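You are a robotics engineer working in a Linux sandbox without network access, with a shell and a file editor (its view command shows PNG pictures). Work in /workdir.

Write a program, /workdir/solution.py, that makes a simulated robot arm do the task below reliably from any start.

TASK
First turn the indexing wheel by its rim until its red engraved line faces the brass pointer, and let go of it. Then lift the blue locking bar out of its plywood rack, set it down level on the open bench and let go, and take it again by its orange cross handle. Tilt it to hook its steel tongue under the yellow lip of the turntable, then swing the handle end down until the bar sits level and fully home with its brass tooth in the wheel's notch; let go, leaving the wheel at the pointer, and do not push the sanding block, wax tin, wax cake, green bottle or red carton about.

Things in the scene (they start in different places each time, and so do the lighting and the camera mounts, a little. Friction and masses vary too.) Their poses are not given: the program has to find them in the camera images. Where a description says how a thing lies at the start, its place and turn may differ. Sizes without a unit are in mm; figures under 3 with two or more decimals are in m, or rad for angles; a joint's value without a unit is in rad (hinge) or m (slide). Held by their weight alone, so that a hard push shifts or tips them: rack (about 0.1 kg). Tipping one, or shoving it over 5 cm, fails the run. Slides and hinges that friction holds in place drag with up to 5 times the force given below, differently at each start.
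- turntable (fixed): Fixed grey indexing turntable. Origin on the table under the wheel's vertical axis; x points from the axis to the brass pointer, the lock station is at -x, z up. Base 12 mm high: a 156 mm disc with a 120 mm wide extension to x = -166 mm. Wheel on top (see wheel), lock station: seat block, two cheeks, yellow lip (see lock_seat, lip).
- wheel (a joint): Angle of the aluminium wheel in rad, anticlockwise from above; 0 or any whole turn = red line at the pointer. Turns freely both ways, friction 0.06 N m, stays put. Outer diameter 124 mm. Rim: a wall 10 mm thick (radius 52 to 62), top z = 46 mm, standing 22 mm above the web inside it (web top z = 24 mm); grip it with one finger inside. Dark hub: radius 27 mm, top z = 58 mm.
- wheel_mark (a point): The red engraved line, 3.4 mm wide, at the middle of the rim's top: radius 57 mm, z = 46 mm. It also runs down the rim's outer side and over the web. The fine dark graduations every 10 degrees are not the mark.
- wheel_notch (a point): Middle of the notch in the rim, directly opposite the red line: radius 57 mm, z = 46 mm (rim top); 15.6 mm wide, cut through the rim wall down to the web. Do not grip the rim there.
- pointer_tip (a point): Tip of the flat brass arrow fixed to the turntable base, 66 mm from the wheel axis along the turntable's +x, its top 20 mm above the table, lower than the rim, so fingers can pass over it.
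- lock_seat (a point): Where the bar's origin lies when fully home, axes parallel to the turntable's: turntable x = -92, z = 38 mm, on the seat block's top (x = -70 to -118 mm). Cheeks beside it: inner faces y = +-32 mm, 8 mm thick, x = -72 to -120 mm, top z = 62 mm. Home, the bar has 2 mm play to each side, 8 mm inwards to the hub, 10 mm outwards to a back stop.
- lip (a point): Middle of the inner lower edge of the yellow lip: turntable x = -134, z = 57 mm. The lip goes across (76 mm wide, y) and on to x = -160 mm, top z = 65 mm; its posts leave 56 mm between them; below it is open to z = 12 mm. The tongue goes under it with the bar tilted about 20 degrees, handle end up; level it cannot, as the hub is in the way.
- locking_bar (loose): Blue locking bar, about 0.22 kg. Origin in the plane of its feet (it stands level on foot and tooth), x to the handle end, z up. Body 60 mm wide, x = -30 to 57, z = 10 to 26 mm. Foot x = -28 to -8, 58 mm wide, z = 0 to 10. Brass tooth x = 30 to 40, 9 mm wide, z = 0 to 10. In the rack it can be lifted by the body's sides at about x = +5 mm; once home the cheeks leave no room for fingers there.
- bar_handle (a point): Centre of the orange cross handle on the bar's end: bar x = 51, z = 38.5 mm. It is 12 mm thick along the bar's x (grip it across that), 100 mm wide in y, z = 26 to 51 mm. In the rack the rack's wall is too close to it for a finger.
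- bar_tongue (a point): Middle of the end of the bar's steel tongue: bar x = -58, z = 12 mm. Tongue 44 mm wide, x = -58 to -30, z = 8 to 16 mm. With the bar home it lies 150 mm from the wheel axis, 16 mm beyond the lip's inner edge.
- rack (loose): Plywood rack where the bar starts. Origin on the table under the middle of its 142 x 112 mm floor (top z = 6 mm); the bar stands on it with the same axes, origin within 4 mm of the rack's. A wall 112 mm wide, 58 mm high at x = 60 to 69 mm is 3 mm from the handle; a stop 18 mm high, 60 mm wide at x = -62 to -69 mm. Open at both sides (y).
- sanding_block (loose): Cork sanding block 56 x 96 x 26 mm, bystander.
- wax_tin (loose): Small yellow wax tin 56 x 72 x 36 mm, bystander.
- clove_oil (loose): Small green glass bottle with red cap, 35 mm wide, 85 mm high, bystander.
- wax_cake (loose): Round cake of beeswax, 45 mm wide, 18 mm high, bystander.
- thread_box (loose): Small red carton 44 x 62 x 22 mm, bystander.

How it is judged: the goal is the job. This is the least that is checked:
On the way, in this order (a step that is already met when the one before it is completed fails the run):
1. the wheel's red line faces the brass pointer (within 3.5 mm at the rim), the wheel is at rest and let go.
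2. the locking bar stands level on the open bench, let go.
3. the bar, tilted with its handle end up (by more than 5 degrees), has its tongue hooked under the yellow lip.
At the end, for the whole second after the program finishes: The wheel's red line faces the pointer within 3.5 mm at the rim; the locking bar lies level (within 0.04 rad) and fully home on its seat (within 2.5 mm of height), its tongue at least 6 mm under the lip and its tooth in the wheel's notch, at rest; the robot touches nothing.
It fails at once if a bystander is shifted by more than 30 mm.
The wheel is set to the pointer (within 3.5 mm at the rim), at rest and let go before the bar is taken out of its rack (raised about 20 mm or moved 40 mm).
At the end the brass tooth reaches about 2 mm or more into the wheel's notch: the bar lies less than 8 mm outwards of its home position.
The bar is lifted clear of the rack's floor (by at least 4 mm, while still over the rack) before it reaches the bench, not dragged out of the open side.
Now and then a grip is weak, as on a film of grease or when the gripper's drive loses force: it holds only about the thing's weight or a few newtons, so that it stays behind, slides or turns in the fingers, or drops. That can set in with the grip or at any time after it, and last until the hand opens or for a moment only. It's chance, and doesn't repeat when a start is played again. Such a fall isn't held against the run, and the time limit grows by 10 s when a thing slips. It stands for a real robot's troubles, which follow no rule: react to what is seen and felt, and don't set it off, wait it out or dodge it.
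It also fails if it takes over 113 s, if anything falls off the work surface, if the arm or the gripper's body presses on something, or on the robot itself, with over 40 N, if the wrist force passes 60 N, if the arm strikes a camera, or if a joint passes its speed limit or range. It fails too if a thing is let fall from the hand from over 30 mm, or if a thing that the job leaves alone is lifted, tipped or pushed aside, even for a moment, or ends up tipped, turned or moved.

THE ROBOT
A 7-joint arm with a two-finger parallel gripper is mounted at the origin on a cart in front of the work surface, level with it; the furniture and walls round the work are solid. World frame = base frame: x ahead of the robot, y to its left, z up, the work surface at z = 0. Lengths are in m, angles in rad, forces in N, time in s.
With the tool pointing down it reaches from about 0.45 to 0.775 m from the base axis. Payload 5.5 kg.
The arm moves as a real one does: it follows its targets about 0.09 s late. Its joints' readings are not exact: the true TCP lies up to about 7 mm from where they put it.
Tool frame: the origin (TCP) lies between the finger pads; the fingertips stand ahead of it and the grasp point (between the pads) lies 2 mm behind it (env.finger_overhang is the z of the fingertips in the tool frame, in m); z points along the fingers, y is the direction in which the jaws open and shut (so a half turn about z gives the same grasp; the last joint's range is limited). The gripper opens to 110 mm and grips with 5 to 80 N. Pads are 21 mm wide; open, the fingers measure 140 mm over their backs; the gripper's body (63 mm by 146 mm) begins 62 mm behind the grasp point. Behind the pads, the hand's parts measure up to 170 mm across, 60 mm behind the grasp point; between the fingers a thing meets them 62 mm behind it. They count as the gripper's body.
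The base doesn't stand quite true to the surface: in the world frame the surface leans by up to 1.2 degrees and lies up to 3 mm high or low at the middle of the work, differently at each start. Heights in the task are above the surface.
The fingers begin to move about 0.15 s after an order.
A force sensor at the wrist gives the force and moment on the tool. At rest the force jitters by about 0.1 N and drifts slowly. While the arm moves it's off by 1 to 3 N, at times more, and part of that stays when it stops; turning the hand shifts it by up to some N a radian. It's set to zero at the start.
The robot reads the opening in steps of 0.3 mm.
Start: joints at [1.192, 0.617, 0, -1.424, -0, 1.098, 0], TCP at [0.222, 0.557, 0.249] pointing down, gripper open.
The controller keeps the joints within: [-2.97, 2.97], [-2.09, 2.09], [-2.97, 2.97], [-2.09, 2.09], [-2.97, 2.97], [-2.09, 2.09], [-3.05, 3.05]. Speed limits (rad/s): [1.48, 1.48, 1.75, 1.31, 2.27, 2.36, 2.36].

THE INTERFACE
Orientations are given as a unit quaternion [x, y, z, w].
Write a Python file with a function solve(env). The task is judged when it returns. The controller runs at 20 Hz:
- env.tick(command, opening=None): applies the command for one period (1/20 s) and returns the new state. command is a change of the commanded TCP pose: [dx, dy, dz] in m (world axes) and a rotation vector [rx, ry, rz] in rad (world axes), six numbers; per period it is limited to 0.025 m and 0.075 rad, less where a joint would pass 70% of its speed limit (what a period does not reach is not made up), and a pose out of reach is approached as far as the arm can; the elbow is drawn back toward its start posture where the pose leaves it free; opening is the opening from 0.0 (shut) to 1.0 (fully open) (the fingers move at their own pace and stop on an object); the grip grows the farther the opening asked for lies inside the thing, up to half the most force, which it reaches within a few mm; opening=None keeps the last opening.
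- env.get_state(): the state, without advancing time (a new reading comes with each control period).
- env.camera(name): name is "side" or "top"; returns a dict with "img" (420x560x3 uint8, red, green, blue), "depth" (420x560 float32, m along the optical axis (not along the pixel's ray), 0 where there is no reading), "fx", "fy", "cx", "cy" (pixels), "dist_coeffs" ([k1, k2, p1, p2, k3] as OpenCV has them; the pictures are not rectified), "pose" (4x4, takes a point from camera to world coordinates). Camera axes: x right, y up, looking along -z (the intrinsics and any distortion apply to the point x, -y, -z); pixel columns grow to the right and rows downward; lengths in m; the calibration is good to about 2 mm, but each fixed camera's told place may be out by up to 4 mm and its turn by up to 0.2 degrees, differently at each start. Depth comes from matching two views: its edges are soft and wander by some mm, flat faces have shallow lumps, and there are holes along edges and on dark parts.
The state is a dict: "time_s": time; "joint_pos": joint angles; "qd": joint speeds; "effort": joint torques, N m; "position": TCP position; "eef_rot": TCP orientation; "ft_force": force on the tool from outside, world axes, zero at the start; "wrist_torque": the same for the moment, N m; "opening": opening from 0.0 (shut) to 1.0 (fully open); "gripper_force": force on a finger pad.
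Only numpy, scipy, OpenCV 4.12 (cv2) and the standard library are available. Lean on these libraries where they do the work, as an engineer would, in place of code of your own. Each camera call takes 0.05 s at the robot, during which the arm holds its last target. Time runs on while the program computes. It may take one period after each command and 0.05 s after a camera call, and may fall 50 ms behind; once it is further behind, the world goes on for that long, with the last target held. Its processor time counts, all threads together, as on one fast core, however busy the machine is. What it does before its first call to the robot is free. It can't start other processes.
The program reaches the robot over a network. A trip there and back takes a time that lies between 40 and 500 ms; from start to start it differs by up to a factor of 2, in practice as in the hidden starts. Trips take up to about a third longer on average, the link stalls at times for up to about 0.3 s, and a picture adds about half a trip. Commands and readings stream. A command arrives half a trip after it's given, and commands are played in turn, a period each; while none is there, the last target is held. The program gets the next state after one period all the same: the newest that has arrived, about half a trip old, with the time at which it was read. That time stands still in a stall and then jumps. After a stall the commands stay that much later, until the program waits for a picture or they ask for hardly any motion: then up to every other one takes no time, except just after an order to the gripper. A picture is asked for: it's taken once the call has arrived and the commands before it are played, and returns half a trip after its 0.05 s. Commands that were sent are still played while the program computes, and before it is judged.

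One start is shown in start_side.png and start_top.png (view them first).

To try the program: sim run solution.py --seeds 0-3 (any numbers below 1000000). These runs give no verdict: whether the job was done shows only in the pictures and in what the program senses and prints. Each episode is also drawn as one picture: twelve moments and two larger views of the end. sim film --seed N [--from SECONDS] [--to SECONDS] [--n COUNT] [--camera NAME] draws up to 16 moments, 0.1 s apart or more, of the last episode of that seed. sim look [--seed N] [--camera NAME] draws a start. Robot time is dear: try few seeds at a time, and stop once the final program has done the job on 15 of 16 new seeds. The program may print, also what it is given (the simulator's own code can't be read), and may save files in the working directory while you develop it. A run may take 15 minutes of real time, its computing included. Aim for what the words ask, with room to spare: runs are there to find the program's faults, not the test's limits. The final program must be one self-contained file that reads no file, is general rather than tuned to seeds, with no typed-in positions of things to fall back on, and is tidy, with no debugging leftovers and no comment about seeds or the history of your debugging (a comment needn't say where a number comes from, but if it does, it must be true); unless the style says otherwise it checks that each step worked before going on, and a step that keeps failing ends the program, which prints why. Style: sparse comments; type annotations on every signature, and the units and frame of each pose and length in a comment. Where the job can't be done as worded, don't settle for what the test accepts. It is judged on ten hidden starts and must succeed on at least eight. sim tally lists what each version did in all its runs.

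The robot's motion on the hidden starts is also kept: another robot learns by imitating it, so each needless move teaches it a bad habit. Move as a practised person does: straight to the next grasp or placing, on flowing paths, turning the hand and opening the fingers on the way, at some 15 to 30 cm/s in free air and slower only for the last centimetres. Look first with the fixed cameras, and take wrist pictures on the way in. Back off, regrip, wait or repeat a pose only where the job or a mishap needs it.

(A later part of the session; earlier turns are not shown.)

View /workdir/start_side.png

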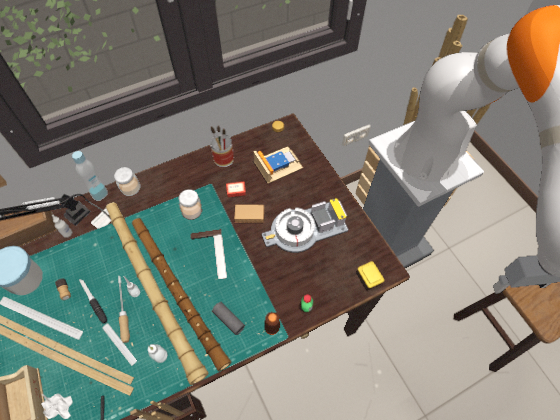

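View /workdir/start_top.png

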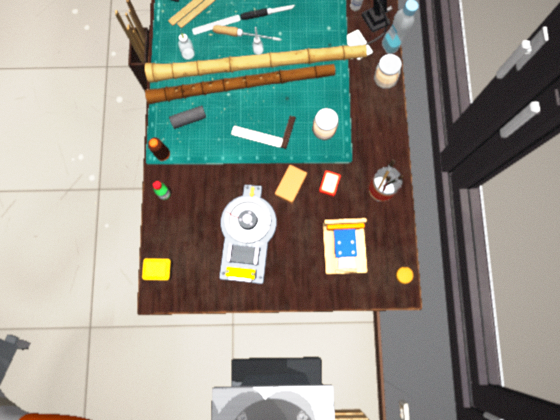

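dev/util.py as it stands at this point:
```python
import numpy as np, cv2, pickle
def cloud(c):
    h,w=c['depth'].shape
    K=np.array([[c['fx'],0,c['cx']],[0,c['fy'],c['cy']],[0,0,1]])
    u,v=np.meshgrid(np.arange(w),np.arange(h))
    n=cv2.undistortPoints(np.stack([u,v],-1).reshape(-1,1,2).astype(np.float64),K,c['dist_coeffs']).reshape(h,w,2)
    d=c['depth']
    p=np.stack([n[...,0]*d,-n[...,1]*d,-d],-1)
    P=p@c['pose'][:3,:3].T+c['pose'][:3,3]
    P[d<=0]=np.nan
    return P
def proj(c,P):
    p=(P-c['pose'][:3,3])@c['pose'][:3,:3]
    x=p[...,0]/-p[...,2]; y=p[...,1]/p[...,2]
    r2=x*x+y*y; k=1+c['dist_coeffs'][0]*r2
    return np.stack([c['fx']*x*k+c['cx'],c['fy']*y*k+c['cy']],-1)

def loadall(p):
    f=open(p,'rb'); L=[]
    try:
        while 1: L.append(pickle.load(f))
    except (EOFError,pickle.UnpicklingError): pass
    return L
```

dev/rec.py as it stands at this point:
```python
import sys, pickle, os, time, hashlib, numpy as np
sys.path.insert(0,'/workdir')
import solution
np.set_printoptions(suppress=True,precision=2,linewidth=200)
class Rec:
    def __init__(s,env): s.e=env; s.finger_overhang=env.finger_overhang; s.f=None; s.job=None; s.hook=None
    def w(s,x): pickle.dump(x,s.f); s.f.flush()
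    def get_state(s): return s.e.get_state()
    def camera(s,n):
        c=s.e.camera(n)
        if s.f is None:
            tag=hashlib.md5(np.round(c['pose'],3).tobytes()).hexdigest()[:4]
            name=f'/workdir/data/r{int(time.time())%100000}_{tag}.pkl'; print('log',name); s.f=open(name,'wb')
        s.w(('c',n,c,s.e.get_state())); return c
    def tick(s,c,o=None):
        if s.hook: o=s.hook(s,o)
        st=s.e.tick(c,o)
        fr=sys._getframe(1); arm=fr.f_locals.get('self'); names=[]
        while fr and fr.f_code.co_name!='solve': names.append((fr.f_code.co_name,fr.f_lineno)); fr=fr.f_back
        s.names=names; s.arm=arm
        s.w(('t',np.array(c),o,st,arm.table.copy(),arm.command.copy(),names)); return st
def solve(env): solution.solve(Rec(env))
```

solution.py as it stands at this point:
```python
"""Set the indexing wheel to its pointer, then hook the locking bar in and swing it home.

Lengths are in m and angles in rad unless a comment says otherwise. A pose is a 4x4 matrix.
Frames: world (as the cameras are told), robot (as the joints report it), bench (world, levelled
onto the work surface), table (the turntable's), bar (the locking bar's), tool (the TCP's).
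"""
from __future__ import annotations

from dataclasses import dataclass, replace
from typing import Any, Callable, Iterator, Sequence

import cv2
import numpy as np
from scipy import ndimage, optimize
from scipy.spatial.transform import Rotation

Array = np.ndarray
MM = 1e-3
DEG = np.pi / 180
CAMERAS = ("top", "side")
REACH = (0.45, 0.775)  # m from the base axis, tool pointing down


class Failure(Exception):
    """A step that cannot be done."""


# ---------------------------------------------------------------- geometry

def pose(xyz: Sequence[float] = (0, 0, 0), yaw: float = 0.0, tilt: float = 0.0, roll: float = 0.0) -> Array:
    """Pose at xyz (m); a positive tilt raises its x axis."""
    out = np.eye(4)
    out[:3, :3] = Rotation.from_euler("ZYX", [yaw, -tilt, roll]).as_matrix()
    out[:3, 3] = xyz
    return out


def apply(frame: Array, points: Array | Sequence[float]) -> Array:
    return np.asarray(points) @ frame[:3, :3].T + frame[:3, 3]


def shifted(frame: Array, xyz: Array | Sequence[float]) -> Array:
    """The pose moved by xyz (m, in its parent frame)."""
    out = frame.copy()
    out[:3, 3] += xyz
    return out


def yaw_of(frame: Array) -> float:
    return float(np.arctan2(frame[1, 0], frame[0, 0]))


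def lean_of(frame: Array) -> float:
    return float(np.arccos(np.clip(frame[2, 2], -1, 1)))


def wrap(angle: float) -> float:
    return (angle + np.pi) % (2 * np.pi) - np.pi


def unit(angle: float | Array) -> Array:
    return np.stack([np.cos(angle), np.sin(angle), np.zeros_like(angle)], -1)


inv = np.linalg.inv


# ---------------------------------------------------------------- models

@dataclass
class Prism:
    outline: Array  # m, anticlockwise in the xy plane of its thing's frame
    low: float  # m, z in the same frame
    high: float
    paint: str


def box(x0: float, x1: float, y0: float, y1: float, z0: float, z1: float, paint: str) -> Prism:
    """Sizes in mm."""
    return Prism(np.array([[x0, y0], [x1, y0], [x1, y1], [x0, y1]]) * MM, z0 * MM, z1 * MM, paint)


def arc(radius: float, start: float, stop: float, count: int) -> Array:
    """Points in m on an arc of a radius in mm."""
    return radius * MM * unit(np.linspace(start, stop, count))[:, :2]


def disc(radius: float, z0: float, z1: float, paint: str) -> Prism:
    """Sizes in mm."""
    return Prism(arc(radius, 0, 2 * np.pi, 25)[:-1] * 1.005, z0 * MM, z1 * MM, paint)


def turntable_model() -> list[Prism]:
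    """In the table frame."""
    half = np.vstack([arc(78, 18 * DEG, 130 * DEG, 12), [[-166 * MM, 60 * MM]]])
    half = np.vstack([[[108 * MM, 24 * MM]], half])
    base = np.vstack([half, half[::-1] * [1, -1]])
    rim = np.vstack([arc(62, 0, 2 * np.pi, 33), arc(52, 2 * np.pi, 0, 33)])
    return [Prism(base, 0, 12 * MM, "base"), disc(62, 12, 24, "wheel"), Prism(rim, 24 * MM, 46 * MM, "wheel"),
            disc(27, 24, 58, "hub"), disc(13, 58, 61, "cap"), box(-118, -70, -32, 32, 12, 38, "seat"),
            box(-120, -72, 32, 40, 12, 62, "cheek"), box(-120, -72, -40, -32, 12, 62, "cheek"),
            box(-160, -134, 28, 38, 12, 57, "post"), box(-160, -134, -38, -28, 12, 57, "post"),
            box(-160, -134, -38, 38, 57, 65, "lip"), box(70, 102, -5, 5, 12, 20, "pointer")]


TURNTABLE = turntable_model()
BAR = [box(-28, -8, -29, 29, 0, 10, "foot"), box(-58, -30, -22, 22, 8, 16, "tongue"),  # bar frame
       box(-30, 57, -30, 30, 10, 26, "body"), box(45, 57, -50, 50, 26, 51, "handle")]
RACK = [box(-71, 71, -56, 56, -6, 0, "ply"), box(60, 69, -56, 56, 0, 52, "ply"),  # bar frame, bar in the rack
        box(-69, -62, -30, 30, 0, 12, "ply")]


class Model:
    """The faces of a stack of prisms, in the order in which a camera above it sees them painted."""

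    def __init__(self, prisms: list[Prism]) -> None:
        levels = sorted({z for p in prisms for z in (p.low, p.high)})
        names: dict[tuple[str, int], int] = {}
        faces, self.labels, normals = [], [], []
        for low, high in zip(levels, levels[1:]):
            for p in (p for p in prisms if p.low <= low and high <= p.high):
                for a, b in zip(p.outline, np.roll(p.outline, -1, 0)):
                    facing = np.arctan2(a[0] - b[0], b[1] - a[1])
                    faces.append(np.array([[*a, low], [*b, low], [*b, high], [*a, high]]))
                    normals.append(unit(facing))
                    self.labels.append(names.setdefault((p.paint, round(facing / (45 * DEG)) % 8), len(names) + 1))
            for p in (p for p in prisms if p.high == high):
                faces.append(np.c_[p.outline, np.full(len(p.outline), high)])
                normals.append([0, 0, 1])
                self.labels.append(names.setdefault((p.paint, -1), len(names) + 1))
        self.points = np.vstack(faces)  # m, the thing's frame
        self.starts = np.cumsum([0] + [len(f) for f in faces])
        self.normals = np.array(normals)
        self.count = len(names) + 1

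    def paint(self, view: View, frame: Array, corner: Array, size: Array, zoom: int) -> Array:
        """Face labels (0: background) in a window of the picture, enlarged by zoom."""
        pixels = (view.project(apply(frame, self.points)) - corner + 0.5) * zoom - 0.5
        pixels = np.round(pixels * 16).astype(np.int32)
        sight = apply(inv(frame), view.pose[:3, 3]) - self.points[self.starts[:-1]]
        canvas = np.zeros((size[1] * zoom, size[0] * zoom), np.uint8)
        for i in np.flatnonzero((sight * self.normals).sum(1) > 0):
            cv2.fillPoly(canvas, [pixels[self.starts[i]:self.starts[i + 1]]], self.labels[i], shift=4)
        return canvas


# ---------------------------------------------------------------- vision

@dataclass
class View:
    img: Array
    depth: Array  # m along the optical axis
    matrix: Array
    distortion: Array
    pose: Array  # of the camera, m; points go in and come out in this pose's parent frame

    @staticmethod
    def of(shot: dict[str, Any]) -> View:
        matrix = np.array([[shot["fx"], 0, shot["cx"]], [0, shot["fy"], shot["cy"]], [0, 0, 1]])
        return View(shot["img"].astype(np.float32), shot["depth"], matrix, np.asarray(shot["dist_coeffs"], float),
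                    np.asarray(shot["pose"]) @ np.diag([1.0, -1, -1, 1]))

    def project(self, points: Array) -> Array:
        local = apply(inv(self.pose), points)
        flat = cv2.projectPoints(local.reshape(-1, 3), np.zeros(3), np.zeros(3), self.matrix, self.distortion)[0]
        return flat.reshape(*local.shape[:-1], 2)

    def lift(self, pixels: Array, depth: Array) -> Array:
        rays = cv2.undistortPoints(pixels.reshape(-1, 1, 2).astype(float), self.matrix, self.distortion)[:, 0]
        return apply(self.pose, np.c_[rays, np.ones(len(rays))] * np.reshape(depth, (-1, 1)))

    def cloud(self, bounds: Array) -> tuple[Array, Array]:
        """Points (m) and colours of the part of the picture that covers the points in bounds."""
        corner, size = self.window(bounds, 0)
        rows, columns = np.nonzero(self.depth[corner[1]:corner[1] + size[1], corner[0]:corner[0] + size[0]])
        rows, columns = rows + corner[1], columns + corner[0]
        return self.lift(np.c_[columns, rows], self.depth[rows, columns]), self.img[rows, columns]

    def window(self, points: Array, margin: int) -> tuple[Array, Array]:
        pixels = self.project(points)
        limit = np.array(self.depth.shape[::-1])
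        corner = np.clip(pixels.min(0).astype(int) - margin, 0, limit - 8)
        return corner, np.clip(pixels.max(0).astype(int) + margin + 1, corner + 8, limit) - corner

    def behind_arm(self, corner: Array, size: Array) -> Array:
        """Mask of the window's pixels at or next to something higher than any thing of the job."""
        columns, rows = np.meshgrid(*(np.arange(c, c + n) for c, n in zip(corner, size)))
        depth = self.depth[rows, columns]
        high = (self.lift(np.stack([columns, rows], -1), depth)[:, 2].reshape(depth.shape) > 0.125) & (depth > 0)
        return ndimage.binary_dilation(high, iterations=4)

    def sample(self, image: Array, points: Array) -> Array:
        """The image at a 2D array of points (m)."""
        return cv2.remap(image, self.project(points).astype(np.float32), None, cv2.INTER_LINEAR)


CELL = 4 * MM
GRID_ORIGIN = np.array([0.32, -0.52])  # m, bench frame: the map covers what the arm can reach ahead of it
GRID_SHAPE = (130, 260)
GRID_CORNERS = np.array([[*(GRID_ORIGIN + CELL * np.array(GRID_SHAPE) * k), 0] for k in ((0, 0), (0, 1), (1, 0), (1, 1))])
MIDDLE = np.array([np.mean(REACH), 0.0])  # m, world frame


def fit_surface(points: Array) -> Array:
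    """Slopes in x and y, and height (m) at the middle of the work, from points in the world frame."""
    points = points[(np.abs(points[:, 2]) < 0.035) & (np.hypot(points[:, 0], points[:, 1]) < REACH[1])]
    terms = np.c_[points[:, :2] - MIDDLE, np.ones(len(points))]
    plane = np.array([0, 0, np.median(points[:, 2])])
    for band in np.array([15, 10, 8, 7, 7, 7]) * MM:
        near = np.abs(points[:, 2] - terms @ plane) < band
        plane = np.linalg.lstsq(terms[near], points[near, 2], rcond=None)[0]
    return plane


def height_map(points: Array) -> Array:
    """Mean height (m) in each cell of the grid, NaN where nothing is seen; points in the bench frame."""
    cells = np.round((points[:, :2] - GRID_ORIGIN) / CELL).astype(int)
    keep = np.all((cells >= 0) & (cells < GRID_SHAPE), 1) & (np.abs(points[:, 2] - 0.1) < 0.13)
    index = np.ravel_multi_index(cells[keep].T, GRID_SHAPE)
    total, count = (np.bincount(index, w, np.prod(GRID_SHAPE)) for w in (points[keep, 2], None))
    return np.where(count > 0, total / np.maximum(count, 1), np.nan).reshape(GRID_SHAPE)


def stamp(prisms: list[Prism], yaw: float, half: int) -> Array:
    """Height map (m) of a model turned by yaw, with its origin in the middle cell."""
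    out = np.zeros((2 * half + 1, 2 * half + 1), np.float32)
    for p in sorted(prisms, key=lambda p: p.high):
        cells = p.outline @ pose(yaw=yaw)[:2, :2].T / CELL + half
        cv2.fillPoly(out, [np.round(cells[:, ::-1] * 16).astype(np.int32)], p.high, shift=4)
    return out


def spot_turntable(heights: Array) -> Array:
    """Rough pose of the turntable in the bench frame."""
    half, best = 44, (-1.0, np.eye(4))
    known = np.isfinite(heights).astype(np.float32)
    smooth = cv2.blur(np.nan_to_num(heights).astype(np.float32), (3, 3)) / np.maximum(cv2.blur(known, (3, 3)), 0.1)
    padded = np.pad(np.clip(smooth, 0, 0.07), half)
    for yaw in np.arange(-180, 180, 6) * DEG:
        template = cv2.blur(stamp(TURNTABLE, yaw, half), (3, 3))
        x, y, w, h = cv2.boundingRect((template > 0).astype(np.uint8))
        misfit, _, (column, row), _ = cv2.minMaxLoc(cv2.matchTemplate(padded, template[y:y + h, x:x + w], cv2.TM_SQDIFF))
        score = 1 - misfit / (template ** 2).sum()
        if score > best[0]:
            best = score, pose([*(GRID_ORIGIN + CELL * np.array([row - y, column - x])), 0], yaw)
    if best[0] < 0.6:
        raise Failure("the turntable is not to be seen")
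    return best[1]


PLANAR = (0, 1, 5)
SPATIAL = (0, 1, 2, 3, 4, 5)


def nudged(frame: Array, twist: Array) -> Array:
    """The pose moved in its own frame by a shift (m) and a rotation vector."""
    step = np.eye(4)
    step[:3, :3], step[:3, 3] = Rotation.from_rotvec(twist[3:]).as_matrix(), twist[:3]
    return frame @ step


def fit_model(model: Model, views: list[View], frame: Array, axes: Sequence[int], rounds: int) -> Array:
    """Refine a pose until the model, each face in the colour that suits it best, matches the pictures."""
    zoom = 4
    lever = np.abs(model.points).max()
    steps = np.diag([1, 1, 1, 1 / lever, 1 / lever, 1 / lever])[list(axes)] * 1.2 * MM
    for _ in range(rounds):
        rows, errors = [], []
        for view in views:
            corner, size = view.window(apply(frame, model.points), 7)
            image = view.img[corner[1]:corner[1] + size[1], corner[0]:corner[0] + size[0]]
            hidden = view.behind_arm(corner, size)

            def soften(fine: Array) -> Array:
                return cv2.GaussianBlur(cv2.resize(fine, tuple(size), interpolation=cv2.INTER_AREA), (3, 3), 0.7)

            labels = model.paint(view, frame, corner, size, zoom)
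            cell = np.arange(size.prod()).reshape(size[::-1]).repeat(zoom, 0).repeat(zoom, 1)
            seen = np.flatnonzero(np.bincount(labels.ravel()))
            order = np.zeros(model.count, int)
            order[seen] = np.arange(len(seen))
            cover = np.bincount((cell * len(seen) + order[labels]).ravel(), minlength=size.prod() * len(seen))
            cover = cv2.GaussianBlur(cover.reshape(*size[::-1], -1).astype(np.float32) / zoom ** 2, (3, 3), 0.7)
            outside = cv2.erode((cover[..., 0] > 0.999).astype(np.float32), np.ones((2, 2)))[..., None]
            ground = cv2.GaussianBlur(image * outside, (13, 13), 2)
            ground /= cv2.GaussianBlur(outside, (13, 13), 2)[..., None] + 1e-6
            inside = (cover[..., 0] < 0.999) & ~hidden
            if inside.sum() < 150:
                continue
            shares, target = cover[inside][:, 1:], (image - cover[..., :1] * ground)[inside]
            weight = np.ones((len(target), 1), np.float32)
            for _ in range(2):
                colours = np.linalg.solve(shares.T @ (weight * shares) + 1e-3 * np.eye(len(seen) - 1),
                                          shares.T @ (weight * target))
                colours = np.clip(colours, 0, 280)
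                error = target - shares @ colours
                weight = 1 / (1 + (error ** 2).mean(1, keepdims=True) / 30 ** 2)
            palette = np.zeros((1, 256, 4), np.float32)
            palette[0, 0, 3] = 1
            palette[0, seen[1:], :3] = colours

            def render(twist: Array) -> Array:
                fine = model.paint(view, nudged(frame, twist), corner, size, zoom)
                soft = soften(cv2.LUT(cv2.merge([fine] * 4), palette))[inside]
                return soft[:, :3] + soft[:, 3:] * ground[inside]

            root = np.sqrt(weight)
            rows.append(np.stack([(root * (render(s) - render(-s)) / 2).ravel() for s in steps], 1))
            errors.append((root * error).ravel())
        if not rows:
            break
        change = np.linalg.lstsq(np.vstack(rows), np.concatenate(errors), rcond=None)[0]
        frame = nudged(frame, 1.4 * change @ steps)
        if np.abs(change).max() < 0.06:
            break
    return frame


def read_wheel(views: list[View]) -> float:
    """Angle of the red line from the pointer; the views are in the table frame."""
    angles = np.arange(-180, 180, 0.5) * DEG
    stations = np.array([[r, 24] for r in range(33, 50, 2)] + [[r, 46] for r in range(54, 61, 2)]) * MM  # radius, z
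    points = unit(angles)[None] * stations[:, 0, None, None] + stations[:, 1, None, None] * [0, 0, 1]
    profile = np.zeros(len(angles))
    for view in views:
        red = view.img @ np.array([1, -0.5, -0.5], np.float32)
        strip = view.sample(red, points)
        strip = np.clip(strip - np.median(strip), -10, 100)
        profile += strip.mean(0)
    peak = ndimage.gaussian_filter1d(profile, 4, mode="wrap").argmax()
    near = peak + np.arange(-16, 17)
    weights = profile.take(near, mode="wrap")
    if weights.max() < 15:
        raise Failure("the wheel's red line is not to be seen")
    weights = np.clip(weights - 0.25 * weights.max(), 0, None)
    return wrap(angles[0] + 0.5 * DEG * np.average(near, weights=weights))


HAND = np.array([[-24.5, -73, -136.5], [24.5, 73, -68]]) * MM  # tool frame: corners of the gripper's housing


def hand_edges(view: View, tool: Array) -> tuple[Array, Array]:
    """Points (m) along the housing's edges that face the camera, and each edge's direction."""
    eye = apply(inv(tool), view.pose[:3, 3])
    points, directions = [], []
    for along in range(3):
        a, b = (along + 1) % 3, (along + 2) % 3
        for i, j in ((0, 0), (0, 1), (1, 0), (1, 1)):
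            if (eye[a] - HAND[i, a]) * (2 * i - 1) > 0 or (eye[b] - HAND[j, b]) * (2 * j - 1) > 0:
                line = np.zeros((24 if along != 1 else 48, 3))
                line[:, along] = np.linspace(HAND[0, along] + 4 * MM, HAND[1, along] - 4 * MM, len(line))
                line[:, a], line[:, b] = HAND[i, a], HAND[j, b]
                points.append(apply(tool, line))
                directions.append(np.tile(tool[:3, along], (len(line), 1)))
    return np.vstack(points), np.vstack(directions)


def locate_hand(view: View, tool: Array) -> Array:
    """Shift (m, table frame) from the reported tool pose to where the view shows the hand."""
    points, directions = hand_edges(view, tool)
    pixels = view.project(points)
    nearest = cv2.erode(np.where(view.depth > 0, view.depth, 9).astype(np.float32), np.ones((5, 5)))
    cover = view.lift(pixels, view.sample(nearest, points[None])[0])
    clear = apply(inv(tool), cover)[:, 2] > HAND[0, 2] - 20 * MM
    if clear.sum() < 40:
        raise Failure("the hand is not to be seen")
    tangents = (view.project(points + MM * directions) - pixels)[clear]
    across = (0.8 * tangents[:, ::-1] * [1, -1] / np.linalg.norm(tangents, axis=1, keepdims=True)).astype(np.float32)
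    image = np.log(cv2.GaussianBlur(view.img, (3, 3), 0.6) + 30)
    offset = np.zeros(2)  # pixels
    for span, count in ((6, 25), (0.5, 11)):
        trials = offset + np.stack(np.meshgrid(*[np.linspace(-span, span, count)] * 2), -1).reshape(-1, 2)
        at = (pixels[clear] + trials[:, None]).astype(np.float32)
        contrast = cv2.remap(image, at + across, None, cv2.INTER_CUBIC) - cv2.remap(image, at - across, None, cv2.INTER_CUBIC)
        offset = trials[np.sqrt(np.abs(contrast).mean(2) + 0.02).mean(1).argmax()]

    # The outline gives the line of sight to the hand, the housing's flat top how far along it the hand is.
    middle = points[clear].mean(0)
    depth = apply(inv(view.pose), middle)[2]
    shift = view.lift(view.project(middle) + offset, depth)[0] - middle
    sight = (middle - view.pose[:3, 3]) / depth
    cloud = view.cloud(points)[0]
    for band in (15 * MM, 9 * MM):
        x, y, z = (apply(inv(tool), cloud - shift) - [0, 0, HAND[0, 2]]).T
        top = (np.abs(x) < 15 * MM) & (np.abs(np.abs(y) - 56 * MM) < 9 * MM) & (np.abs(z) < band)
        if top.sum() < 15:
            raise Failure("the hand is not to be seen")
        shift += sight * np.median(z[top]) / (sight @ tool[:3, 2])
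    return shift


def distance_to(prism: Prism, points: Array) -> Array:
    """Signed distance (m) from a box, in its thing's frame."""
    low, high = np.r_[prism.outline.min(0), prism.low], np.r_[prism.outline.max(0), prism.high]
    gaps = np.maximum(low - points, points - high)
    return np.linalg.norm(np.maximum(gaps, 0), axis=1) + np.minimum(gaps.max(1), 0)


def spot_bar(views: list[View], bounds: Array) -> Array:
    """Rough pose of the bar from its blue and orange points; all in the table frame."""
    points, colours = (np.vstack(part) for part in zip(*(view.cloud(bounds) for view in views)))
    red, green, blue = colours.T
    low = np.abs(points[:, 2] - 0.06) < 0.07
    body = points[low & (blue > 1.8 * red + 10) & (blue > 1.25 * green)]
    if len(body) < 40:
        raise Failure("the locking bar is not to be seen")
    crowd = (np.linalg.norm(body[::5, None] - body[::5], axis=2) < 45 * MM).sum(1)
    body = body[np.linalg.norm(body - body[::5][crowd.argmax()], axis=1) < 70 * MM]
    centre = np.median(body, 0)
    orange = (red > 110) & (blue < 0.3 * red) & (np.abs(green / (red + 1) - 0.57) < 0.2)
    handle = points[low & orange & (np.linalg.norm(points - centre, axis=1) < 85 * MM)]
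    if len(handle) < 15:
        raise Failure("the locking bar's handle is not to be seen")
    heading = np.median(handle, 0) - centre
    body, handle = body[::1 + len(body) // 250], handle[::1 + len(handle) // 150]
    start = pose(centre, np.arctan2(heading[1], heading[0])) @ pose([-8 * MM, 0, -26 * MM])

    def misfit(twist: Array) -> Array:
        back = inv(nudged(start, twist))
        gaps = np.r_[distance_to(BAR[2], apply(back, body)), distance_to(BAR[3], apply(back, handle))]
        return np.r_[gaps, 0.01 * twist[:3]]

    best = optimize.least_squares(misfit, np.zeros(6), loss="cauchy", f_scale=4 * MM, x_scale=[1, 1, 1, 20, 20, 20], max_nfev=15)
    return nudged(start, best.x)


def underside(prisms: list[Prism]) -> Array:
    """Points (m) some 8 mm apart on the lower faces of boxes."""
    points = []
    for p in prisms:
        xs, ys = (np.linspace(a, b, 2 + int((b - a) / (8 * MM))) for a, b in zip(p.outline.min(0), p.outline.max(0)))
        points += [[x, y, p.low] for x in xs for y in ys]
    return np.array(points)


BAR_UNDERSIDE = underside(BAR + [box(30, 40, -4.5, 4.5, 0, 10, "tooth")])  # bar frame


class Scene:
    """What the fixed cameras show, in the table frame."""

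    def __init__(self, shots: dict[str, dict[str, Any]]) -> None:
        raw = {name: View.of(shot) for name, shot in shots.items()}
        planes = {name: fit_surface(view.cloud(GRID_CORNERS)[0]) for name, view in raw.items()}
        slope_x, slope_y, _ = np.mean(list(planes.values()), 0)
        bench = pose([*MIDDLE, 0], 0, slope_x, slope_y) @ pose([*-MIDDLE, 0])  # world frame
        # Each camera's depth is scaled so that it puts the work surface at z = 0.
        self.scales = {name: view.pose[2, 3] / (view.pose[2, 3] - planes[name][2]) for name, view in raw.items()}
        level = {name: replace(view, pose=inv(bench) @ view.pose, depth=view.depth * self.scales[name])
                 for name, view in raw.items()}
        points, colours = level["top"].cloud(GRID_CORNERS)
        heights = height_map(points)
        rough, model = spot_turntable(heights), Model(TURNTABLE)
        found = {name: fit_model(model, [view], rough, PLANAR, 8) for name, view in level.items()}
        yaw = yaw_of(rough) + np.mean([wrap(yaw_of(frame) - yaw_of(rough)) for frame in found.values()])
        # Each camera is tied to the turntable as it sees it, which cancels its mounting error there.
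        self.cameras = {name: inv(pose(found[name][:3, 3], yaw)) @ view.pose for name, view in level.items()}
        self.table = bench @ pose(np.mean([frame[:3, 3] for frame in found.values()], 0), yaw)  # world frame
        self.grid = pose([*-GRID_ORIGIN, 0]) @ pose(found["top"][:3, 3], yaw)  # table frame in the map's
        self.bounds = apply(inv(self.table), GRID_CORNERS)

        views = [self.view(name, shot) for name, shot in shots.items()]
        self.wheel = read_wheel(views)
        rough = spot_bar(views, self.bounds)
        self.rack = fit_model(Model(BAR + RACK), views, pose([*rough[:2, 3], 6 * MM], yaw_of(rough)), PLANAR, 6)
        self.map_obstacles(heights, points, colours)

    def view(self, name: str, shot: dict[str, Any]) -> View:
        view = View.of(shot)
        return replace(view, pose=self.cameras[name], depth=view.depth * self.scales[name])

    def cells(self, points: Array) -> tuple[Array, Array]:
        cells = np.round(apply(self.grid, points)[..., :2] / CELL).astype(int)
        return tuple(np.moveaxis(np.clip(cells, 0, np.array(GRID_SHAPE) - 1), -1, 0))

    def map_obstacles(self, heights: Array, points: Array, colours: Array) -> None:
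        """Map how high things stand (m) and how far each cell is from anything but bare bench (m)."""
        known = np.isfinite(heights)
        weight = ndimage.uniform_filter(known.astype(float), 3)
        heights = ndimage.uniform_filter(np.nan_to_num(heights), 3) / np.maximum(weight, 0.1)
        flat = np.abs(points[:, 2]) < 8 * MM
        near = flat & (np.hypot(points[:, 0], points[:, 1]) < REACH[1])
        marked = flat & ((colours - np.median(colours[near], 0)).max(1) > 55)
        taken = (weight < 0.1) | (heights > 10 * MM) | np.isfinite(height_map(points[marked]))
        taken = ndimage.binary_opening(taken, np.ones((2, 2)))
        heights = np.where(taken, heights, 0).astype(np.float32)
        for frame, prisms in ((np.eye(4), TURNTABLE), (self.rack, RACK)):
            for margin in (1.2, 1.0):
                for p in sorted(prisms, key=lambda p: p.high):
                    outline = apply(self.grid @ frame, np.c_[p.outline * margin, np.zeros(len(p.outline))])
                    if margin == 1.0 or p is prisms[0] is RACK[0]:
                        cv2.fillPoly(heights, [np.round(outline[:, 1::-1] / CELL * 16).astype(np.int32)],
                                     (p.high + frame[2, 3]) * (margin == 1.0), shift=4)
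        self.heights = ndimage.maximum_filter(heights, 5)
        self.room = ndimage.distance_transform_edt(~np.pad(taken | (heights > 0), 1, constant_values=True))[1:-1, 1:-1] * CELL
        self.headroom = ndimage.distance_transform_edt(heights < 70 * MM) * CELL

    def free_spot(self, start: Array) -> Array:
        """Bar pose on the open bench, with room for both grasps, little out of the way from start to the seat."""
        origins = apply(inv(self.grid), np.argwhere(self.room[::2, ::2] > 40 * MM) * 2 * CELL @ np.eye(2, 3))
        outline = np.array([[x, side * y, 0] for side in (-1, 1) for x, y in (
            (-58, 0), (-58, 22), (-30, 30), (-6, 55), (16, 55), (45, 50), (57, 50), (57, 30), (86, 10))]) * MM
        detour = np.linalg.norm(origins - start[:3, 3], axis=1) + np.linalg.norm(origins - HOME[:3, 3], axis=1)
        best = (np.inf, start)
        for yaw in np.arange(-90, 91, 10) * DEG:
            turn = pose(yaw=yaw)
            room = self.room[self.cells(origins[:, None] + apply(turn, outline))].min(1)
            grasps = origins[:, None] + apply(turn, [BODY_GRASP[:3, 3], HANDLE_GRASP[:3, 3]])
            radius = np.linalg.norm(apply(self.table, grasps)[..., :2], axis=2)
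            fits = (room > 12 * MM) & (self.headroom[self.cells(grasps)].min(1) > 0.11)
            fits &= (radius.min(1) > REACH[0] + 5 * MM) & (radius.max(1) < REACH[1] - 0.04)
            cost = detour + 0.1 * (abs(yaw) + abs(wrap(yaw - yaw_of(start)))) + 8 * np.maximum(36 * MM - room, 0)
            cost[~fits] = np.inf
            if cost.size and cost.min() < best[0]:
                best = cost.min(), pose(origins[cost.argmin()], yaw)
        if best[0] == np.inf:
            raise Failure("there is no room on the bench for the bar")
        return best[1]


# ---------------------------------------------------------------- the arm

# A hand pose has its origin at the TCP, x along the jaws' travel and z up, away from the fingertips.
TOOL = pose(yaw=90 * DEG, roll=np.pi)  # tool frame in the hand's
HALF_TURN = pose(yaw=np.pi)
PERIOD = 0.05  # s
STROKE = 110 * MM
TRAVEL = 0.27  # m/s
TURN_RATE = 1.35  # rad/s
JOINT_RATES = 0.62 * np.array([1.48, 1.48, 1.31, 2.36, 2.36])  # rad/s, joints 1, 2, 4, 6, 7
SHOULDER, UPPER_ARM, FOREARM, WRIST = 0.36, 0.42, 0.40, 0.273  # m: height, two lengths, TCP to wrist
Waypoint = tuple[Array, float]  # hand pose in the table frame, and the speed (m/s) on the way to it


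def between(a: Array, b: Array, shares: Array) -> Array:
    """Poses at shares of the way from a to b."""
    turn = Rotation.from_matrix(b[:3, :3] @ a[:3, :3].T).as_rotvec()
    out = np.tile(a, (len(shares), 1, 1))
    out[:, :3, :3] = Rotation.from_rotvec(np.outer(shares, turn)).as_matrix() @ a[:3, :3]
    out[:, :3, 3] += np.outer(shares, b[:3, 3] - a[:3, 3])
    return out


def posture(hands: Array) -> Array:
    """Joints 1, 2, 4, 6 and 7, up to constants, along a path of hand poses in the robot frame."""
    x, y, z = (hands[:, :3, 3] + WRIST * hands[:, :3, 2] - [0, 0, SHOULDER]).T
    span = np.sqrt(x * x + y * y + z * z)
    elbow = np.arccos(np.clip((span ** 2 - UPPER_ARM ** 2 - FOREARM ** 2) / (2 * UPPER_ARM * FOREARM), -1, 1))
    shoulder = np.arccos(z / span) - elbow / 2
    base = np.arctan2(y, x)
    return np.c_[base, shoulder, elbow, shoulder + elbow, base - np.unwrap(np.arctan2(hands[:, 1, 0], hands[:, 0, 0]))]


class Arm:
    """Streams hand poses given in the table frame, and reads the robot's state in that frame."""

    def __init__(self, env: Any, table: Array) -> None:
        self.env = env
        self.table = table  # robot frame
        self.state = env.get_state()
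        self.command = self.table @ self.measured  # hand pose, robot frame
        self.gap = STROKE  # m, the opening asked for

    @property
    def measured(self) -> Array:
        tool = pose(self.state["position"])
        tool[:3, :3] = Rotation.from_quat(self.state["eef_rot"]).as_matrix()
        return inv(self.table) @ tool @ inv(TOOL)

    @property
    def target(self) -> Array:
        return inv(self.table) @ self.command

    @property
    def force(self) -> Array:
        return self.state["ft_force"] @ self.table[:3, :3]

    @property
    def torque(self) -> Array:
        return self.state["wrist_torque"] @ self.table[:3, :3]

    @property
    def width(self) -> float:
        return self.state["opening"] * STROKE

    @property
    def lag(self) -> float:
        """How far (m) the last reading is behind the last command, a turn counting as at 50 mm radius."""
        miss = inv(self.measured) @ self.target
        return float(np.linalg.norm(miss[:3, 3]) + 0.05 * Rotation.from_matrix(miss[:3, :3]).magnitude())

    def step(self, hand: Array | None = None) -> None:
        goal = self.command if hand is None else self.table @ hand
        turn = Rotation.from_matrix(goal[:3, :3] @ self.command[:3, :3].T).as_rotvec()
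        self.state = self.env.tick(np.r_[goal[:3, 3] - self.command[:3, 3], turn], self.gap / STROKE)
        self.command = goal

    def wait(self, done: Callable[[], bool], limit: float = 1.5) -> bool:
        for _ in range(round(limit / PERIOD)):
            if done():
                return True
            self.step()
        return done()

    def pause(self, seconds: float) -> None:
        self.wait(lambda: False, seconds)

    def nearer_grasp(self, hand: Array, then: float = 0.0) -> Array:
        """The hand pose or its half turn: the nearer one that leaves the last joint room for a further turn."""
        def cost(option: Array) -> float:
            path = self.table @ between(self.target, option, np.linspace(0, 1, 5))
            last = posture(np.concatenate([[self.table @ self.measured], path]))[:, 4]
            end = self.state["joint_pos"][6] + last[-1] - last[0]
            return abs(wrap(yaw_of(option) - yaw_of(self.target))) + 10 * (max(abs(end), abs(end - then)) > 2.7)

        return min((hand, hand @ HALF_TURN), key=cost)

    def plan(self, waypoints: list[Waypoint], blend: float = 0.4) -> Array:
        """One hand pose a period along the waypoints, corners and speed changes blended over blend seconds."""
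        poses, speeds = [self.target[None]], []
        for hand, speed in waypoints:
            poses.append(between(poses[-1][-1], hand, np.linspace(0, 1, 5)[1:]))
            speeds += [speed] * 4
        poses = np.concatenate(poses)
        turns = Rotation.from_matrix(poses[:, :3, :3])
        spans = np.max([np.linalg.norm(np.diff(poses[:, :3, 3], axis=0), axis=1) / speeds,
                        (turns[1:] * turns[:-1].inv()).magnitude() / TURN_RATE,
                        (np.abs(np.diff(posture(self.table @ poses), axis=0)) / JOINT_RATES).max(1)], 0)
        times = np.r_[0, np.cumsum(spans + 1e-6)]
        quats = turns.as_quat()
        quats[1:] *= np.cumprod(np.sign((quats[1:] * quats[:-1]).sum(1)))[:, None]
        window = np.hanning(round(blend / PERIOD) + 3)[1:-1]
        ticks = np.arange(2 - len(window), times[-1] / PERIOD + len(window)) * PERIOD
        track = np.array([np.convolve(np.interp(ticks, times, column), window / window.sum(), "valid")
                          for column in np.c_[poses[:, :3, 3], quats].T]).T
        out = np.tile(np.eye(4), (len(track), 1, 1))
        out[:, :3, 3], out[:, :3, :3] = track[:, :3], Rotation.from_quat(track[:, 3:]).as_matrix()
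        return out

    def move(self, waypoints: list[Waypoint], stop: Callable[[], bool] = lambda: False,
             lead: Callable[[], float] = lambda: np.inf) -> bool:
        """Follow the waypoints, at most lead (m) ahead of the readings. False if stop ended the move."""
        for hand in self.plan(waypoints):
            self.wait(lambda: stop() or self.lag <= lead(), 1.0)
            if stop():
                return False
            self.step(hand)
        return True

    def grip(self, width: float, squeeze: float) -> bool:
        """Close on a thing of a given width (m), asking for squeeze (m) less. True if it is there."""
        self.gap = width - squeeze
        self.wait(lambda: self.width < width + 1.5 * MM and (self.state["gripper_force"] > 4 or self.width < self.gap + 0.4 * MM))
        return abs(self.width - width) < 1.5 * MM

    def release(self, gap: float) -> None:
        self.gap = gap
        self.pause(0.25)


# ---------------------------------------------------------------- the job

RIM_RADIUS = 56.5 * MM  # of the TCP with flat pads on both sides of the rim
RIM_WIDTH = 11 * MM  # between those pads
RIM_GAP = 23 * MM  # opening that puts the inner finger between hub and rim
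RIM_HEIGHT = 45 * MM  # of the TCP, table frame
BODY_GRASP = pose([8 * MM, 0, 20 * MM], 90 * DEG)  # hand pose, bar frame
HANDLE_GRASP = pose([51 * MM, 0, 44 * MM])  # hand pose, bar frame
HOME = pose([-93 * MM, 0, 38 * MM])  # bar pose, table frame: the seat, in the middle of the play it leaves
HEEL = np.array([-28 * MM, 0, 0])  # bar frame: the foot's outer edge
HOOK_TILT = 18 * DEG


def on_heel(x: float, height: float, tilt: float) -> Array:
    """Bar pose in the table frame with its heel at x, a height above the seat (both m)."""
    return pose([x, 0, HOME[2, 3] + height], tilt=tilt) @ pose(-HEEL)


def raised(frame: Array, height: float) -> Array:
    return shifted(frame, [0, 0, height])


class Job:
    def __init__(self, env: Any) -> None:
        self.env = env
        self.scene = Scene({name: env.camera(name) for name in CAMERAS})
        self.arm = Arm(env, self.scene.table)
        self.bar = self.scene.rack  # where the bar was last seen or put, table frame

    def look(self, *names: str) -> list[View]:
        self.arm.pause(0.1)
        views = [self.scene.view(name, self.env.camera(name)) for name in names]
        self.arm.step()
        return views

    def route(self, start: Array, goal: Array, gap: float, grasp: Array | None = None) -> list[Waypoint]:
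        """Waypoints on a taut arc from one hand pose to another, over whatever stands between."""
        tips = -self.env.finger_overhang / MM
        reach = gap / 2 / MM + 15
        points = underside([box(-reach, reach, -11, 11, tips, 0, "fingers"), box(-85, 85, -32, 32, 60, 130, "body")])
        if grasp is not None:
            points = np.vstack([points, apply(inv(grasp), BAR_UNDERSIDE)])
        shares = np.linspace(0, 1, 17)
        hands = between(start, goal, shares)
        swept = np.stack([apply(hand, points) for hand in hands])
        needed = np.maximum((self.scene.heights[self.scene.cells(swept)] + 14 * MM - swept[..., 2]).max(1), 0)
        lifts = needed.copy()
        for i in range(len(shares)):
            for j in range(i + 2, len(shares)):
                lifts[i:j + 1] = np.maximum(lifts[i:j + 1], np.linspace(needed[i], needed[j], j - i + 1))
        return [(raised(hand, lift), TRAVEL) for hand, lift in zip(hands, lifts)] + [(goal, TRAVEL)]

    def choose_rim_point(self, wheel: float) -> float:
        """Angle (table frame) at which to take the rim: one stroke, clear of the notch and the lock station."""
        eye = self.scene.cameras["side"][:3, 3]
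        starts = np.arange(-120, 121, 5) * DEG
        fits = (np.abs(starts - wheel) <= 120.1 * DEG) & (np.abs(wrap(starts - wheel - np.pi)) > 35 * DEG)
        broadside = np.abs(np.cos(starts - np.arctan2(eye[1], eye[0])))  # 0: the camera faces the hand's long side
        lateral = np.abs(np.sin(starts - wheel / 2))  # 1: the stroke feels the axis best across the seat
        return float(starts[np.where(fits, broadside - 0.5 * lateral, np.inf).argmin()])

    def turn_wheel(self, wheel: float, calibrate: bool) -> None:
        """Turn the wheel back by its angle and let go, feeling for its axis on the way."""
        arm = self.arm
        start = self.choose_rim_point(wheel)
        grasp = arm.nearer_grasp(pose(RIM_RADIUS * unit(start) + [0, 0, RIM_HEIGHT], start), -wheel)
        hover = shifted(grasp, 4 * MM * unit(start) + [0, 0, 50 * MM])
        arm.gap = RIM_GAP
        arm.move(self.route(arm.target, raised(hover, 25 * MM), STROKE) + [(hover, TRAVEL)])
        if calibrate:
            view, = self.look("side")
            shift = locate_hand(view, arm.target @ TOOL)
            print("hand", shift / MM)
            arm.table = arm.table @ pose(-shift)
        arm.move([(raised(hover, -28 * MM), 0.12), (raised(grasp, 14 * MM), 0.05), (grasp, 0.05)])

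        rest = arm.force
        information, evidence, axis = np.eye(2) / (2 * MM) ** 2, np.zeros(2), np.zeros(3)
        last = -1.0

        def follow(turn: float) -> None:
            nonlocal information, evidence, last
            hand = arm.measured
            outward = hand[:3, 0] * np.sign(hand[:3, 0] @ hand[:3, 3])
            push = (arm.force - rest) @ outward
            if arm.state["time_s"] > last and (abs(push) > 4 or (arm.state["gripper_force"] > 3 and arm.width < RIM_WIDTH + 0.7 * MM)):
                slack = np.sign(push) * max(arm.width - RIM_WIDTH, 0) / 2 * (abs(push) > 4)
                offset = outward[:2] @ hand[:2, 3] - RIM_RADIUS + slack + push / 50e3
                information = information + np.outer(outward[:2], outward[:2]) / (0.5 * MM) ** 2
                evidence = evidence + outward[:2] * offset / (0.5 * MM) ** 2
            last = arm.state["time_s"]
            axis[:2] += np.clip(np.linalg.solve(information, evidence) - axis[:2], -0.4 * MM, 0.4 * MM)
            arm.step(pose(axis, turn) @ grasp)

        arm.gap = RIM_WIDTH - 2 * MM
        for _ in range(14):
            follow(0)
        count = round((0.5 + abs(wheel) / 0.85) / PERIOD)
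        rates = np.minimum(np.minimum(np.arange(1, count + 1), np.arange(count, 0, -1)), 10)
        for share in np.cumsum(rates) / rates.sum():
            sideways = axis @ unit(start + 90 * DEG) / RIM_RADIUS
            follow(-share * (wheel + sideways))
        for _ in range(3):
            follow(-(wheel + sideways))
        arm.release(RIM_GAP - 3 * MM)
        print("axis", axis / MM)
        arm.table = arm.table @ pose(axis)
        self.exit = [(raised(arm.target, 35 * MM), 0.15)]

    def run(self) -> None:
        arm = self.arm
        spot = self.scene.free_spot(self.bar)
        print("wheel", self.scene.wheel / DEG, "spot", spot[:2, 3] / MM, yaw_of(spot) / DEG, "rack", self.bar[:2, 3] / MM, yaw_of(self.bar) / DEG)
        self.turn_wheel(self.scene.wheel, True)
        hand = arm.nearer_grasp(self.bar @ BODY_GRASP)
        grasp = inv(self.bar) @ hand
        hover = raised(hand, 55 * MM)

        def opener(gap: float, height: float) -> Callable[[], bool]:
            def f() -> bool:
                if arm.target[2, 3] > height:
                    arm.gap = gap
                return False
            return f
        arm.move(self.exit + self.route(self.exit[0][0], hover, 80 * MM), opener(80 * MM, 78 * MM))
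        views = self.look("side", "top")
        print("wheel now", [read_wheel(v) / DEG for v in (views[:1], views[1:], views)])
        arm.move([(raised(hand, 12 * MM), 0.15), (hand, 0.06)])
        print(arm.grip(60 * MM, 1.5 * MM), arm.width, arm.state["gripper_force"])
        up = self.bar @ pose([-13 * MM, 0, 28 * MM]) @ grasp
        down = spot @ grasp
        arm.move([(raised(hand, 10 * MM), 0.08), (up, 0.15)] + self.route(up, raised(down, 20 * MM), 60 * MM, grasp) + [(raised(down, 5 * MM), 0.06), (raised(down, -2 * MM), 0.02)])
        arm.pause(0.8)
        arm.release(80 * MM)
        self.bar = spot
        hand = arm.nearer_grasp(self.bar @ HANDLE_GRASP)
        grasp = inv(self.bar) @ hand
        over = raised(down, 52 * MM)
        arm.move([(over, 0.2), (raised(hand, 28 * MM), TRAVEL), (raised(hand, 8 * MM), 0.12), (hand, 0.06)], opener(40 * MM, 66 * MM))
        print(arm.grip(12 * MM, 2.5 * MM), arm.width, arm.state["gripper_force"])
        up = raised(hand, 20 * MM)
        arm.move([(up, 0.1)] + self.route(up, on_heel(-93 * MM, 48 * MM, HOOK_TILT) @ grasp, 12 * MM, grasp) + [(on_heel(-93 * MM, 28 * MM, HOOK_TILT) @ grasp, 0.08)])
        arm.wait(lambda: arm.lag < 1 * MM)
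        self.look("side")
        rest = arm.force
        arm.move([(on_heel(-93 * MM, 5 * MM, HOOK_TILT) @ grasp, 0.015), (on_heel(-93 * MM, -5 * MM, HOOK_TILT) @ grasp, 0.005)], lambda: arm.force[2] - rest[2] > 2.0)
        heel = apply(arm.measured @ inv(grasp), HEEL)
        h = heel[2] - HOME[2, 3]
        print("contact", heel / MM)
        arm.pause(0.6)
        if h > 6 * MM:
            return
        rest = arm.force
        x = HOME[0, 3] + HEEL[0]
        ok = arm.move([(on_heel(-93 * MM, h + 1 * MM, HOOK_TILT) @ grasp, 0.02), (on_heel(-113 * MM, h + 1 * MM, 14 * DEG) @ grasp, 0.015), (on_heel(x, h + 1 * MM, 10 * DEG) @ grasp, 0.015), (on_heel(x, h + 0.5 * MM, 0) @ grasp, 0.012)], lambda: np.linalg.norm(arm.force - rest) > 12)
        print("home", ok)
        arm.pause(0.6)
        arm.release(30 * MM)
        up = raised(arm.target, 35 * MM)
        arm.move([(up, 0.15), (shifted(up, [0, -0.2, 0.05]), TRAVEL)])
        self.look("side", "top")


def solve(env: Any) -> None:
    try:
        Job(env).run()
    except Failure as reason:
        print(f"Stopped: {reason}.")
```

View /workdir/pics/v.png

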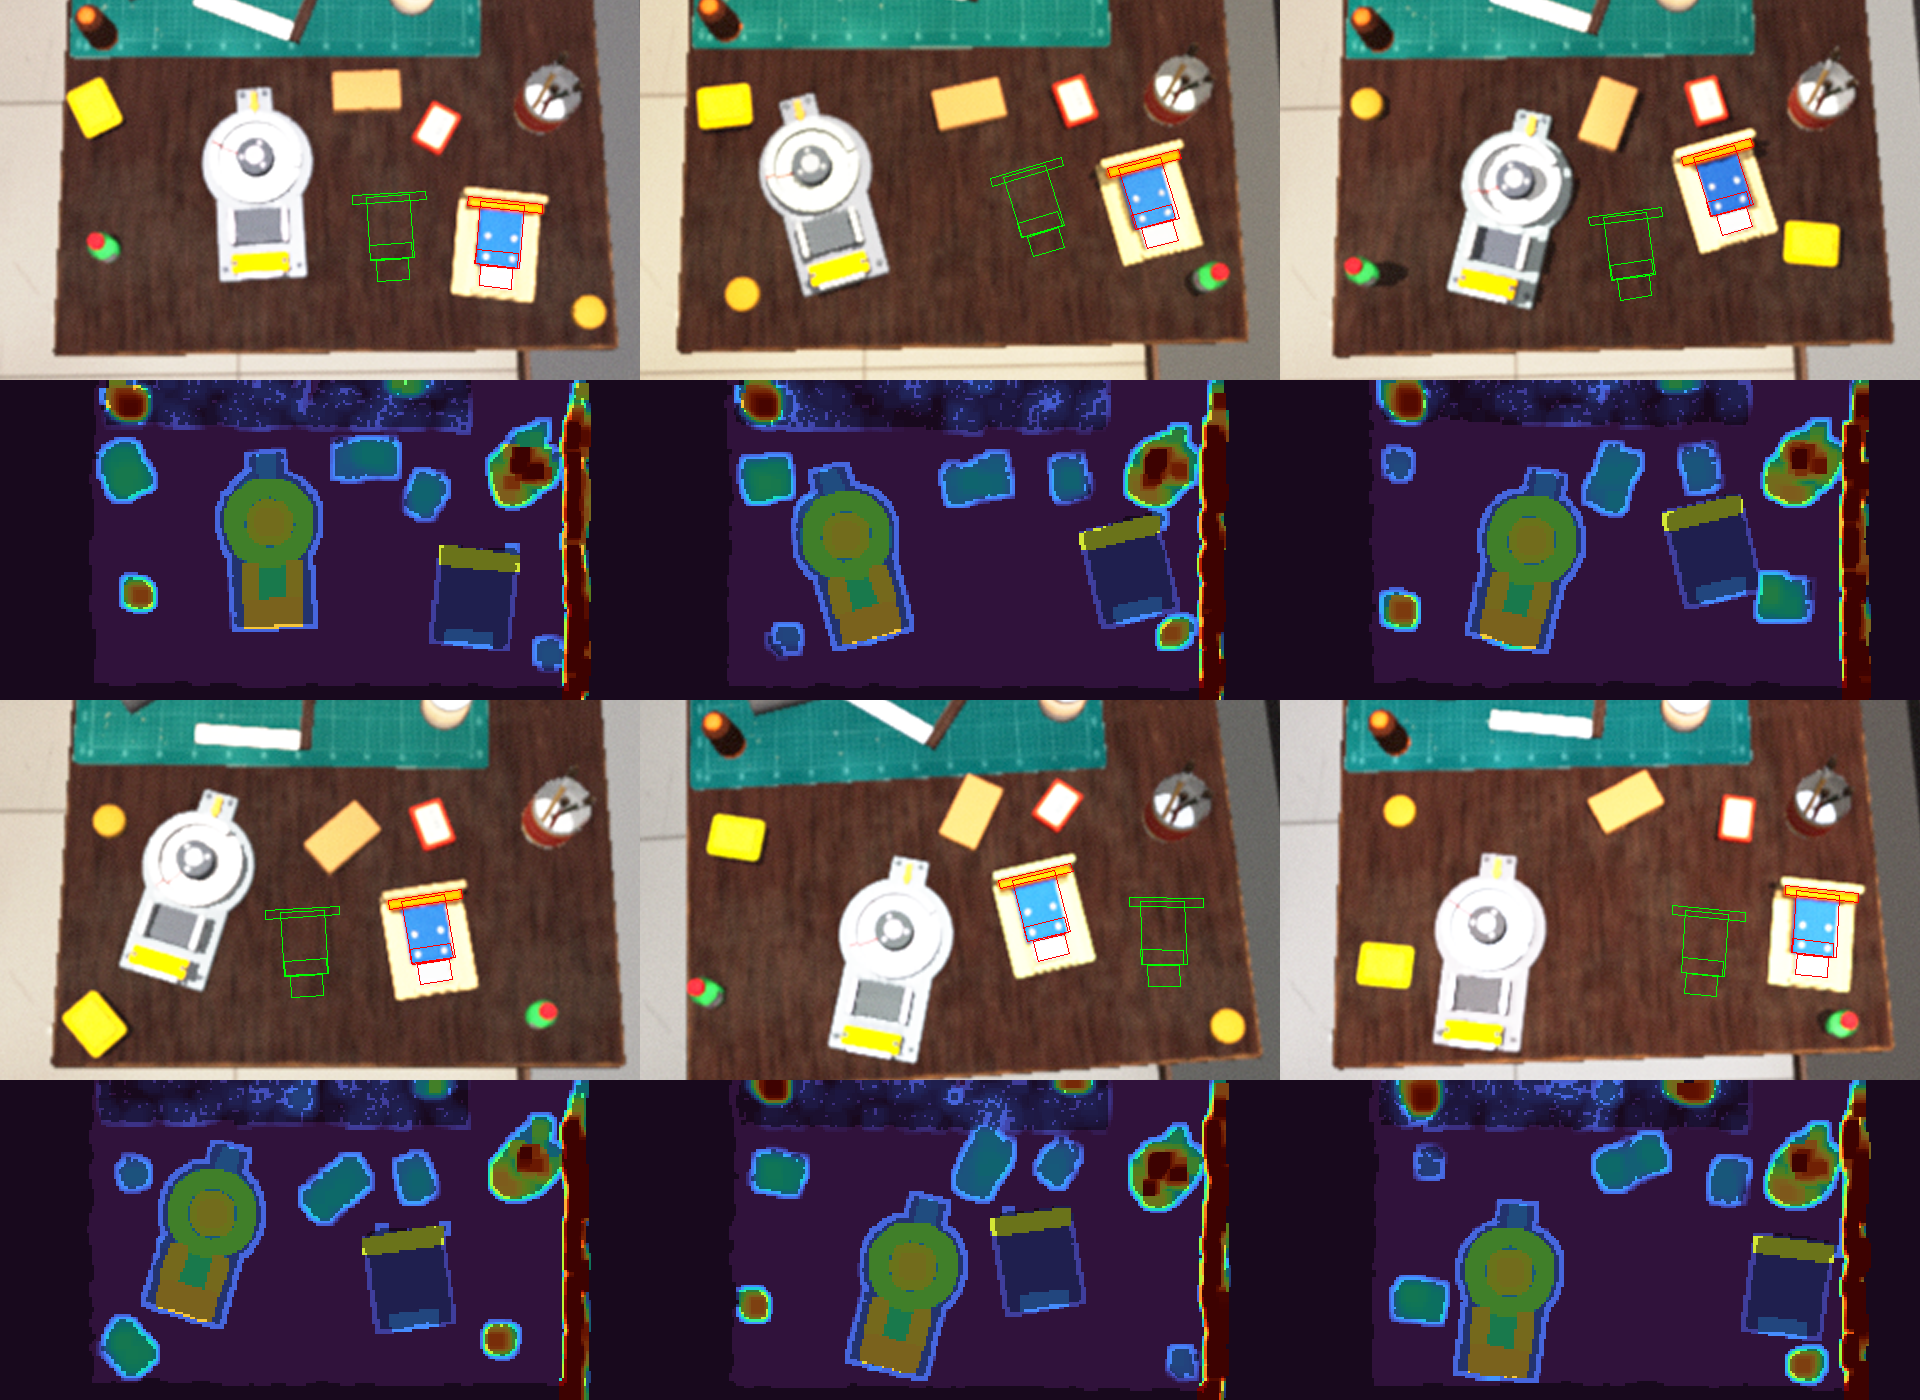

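```bash
cd /workdir; python3 - <<'EOF'
s=open('solution.py').read()
s=s.replace("heights = np.where(taken, heights, 0)","heights = np.where(taken, 1.15 * heights, 0)").replace('box(-85, 85, -32, 32, 60, 130, "body")','box(-73, 73, -25, 25, 60, 130, "body")')
open('solution.py','w').write(s)
EOF
cat > dev/show.py <<'EOF'
import sys,glob,os; sys.path[:0]=['dev','.']
from util import loadall
from solution import *
np.set_printoptions(suppress=True,precision=1,linewidth=220,floatmode='fixed')
f=sys.argv[1]; f=max(glob.glob('data/r*.pkl'),key=os.path.getmtime) if f=='-' else glob.glob(f'data/r{f}*')[0]
a,b=float(sys.argv[2]),float(sys.argv[3]); n=int(sys.argv[4]) if len(sys.argv)>4 else 1
for i,l in enumerate(loadall(f)):
    if l[0]=='c':
        if a<=l[3]['time_s']<=b: print('cam',l[1],round(l[3]['time_s'],2))
        continue
    _,c,o,s,T,cmd,names=l
    if not(a<=s['time_s']<=b) or i%n: continue
    t=pose(s['position']); t[:3,:3]=Rotation.from_quat(s['eef_rot']).as_matrix(); m=inv(T)@t@inv(TOOL); c=inv(T)@cmd
    print(f"{s['time_s']:.2f}",c[:3,3]/MM,m[:3,3]/MM,f"y{yaw_of(m)/DEG:.1f} t{lean_of(m)/DEG:.1f} g{o*110:.1f} {s['opening']*110:.1f} {s['gripper_force']:.1f}",s['ft_force']@T[:3,:3],s['wrist_torque']@T[:3,:3]*100,names[-2][0][:8] if len(names)>1 else '',names[-1][1])
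EOF
sim run dev/rec.py --seeds 1
```

```text
seed 1: stopped at 15.08 s: the force at the wrist passed 60 N (15.08 s, 0.49 s of it while the program computed)
  peaks (forces smoothed over 0.04 s; joint_speed as a share of its limit): {'wrist_N': 60.63, 'joint_speed': 0.38}
  printed:
    log /workdir/data/r15525_1ee6.pkl
    wheel 89.14101870003256 spot [-143.55 -275.72] 0.0 rack [-177.91 -428.42] -1.628858537340428
    hand [3.85 4.37 2.52]
    axis [-0.1   0.26  0.  ]
    wheel now [np.float64(-0.47552416069414793), np.float64(1.3042601919670294), np.float64(0.6593071814791092)]
    True 0.059702624434389145 38.48125755786896
seed 1 drawn, picture: /workdir/pics/film_9_1.png
1 run
```

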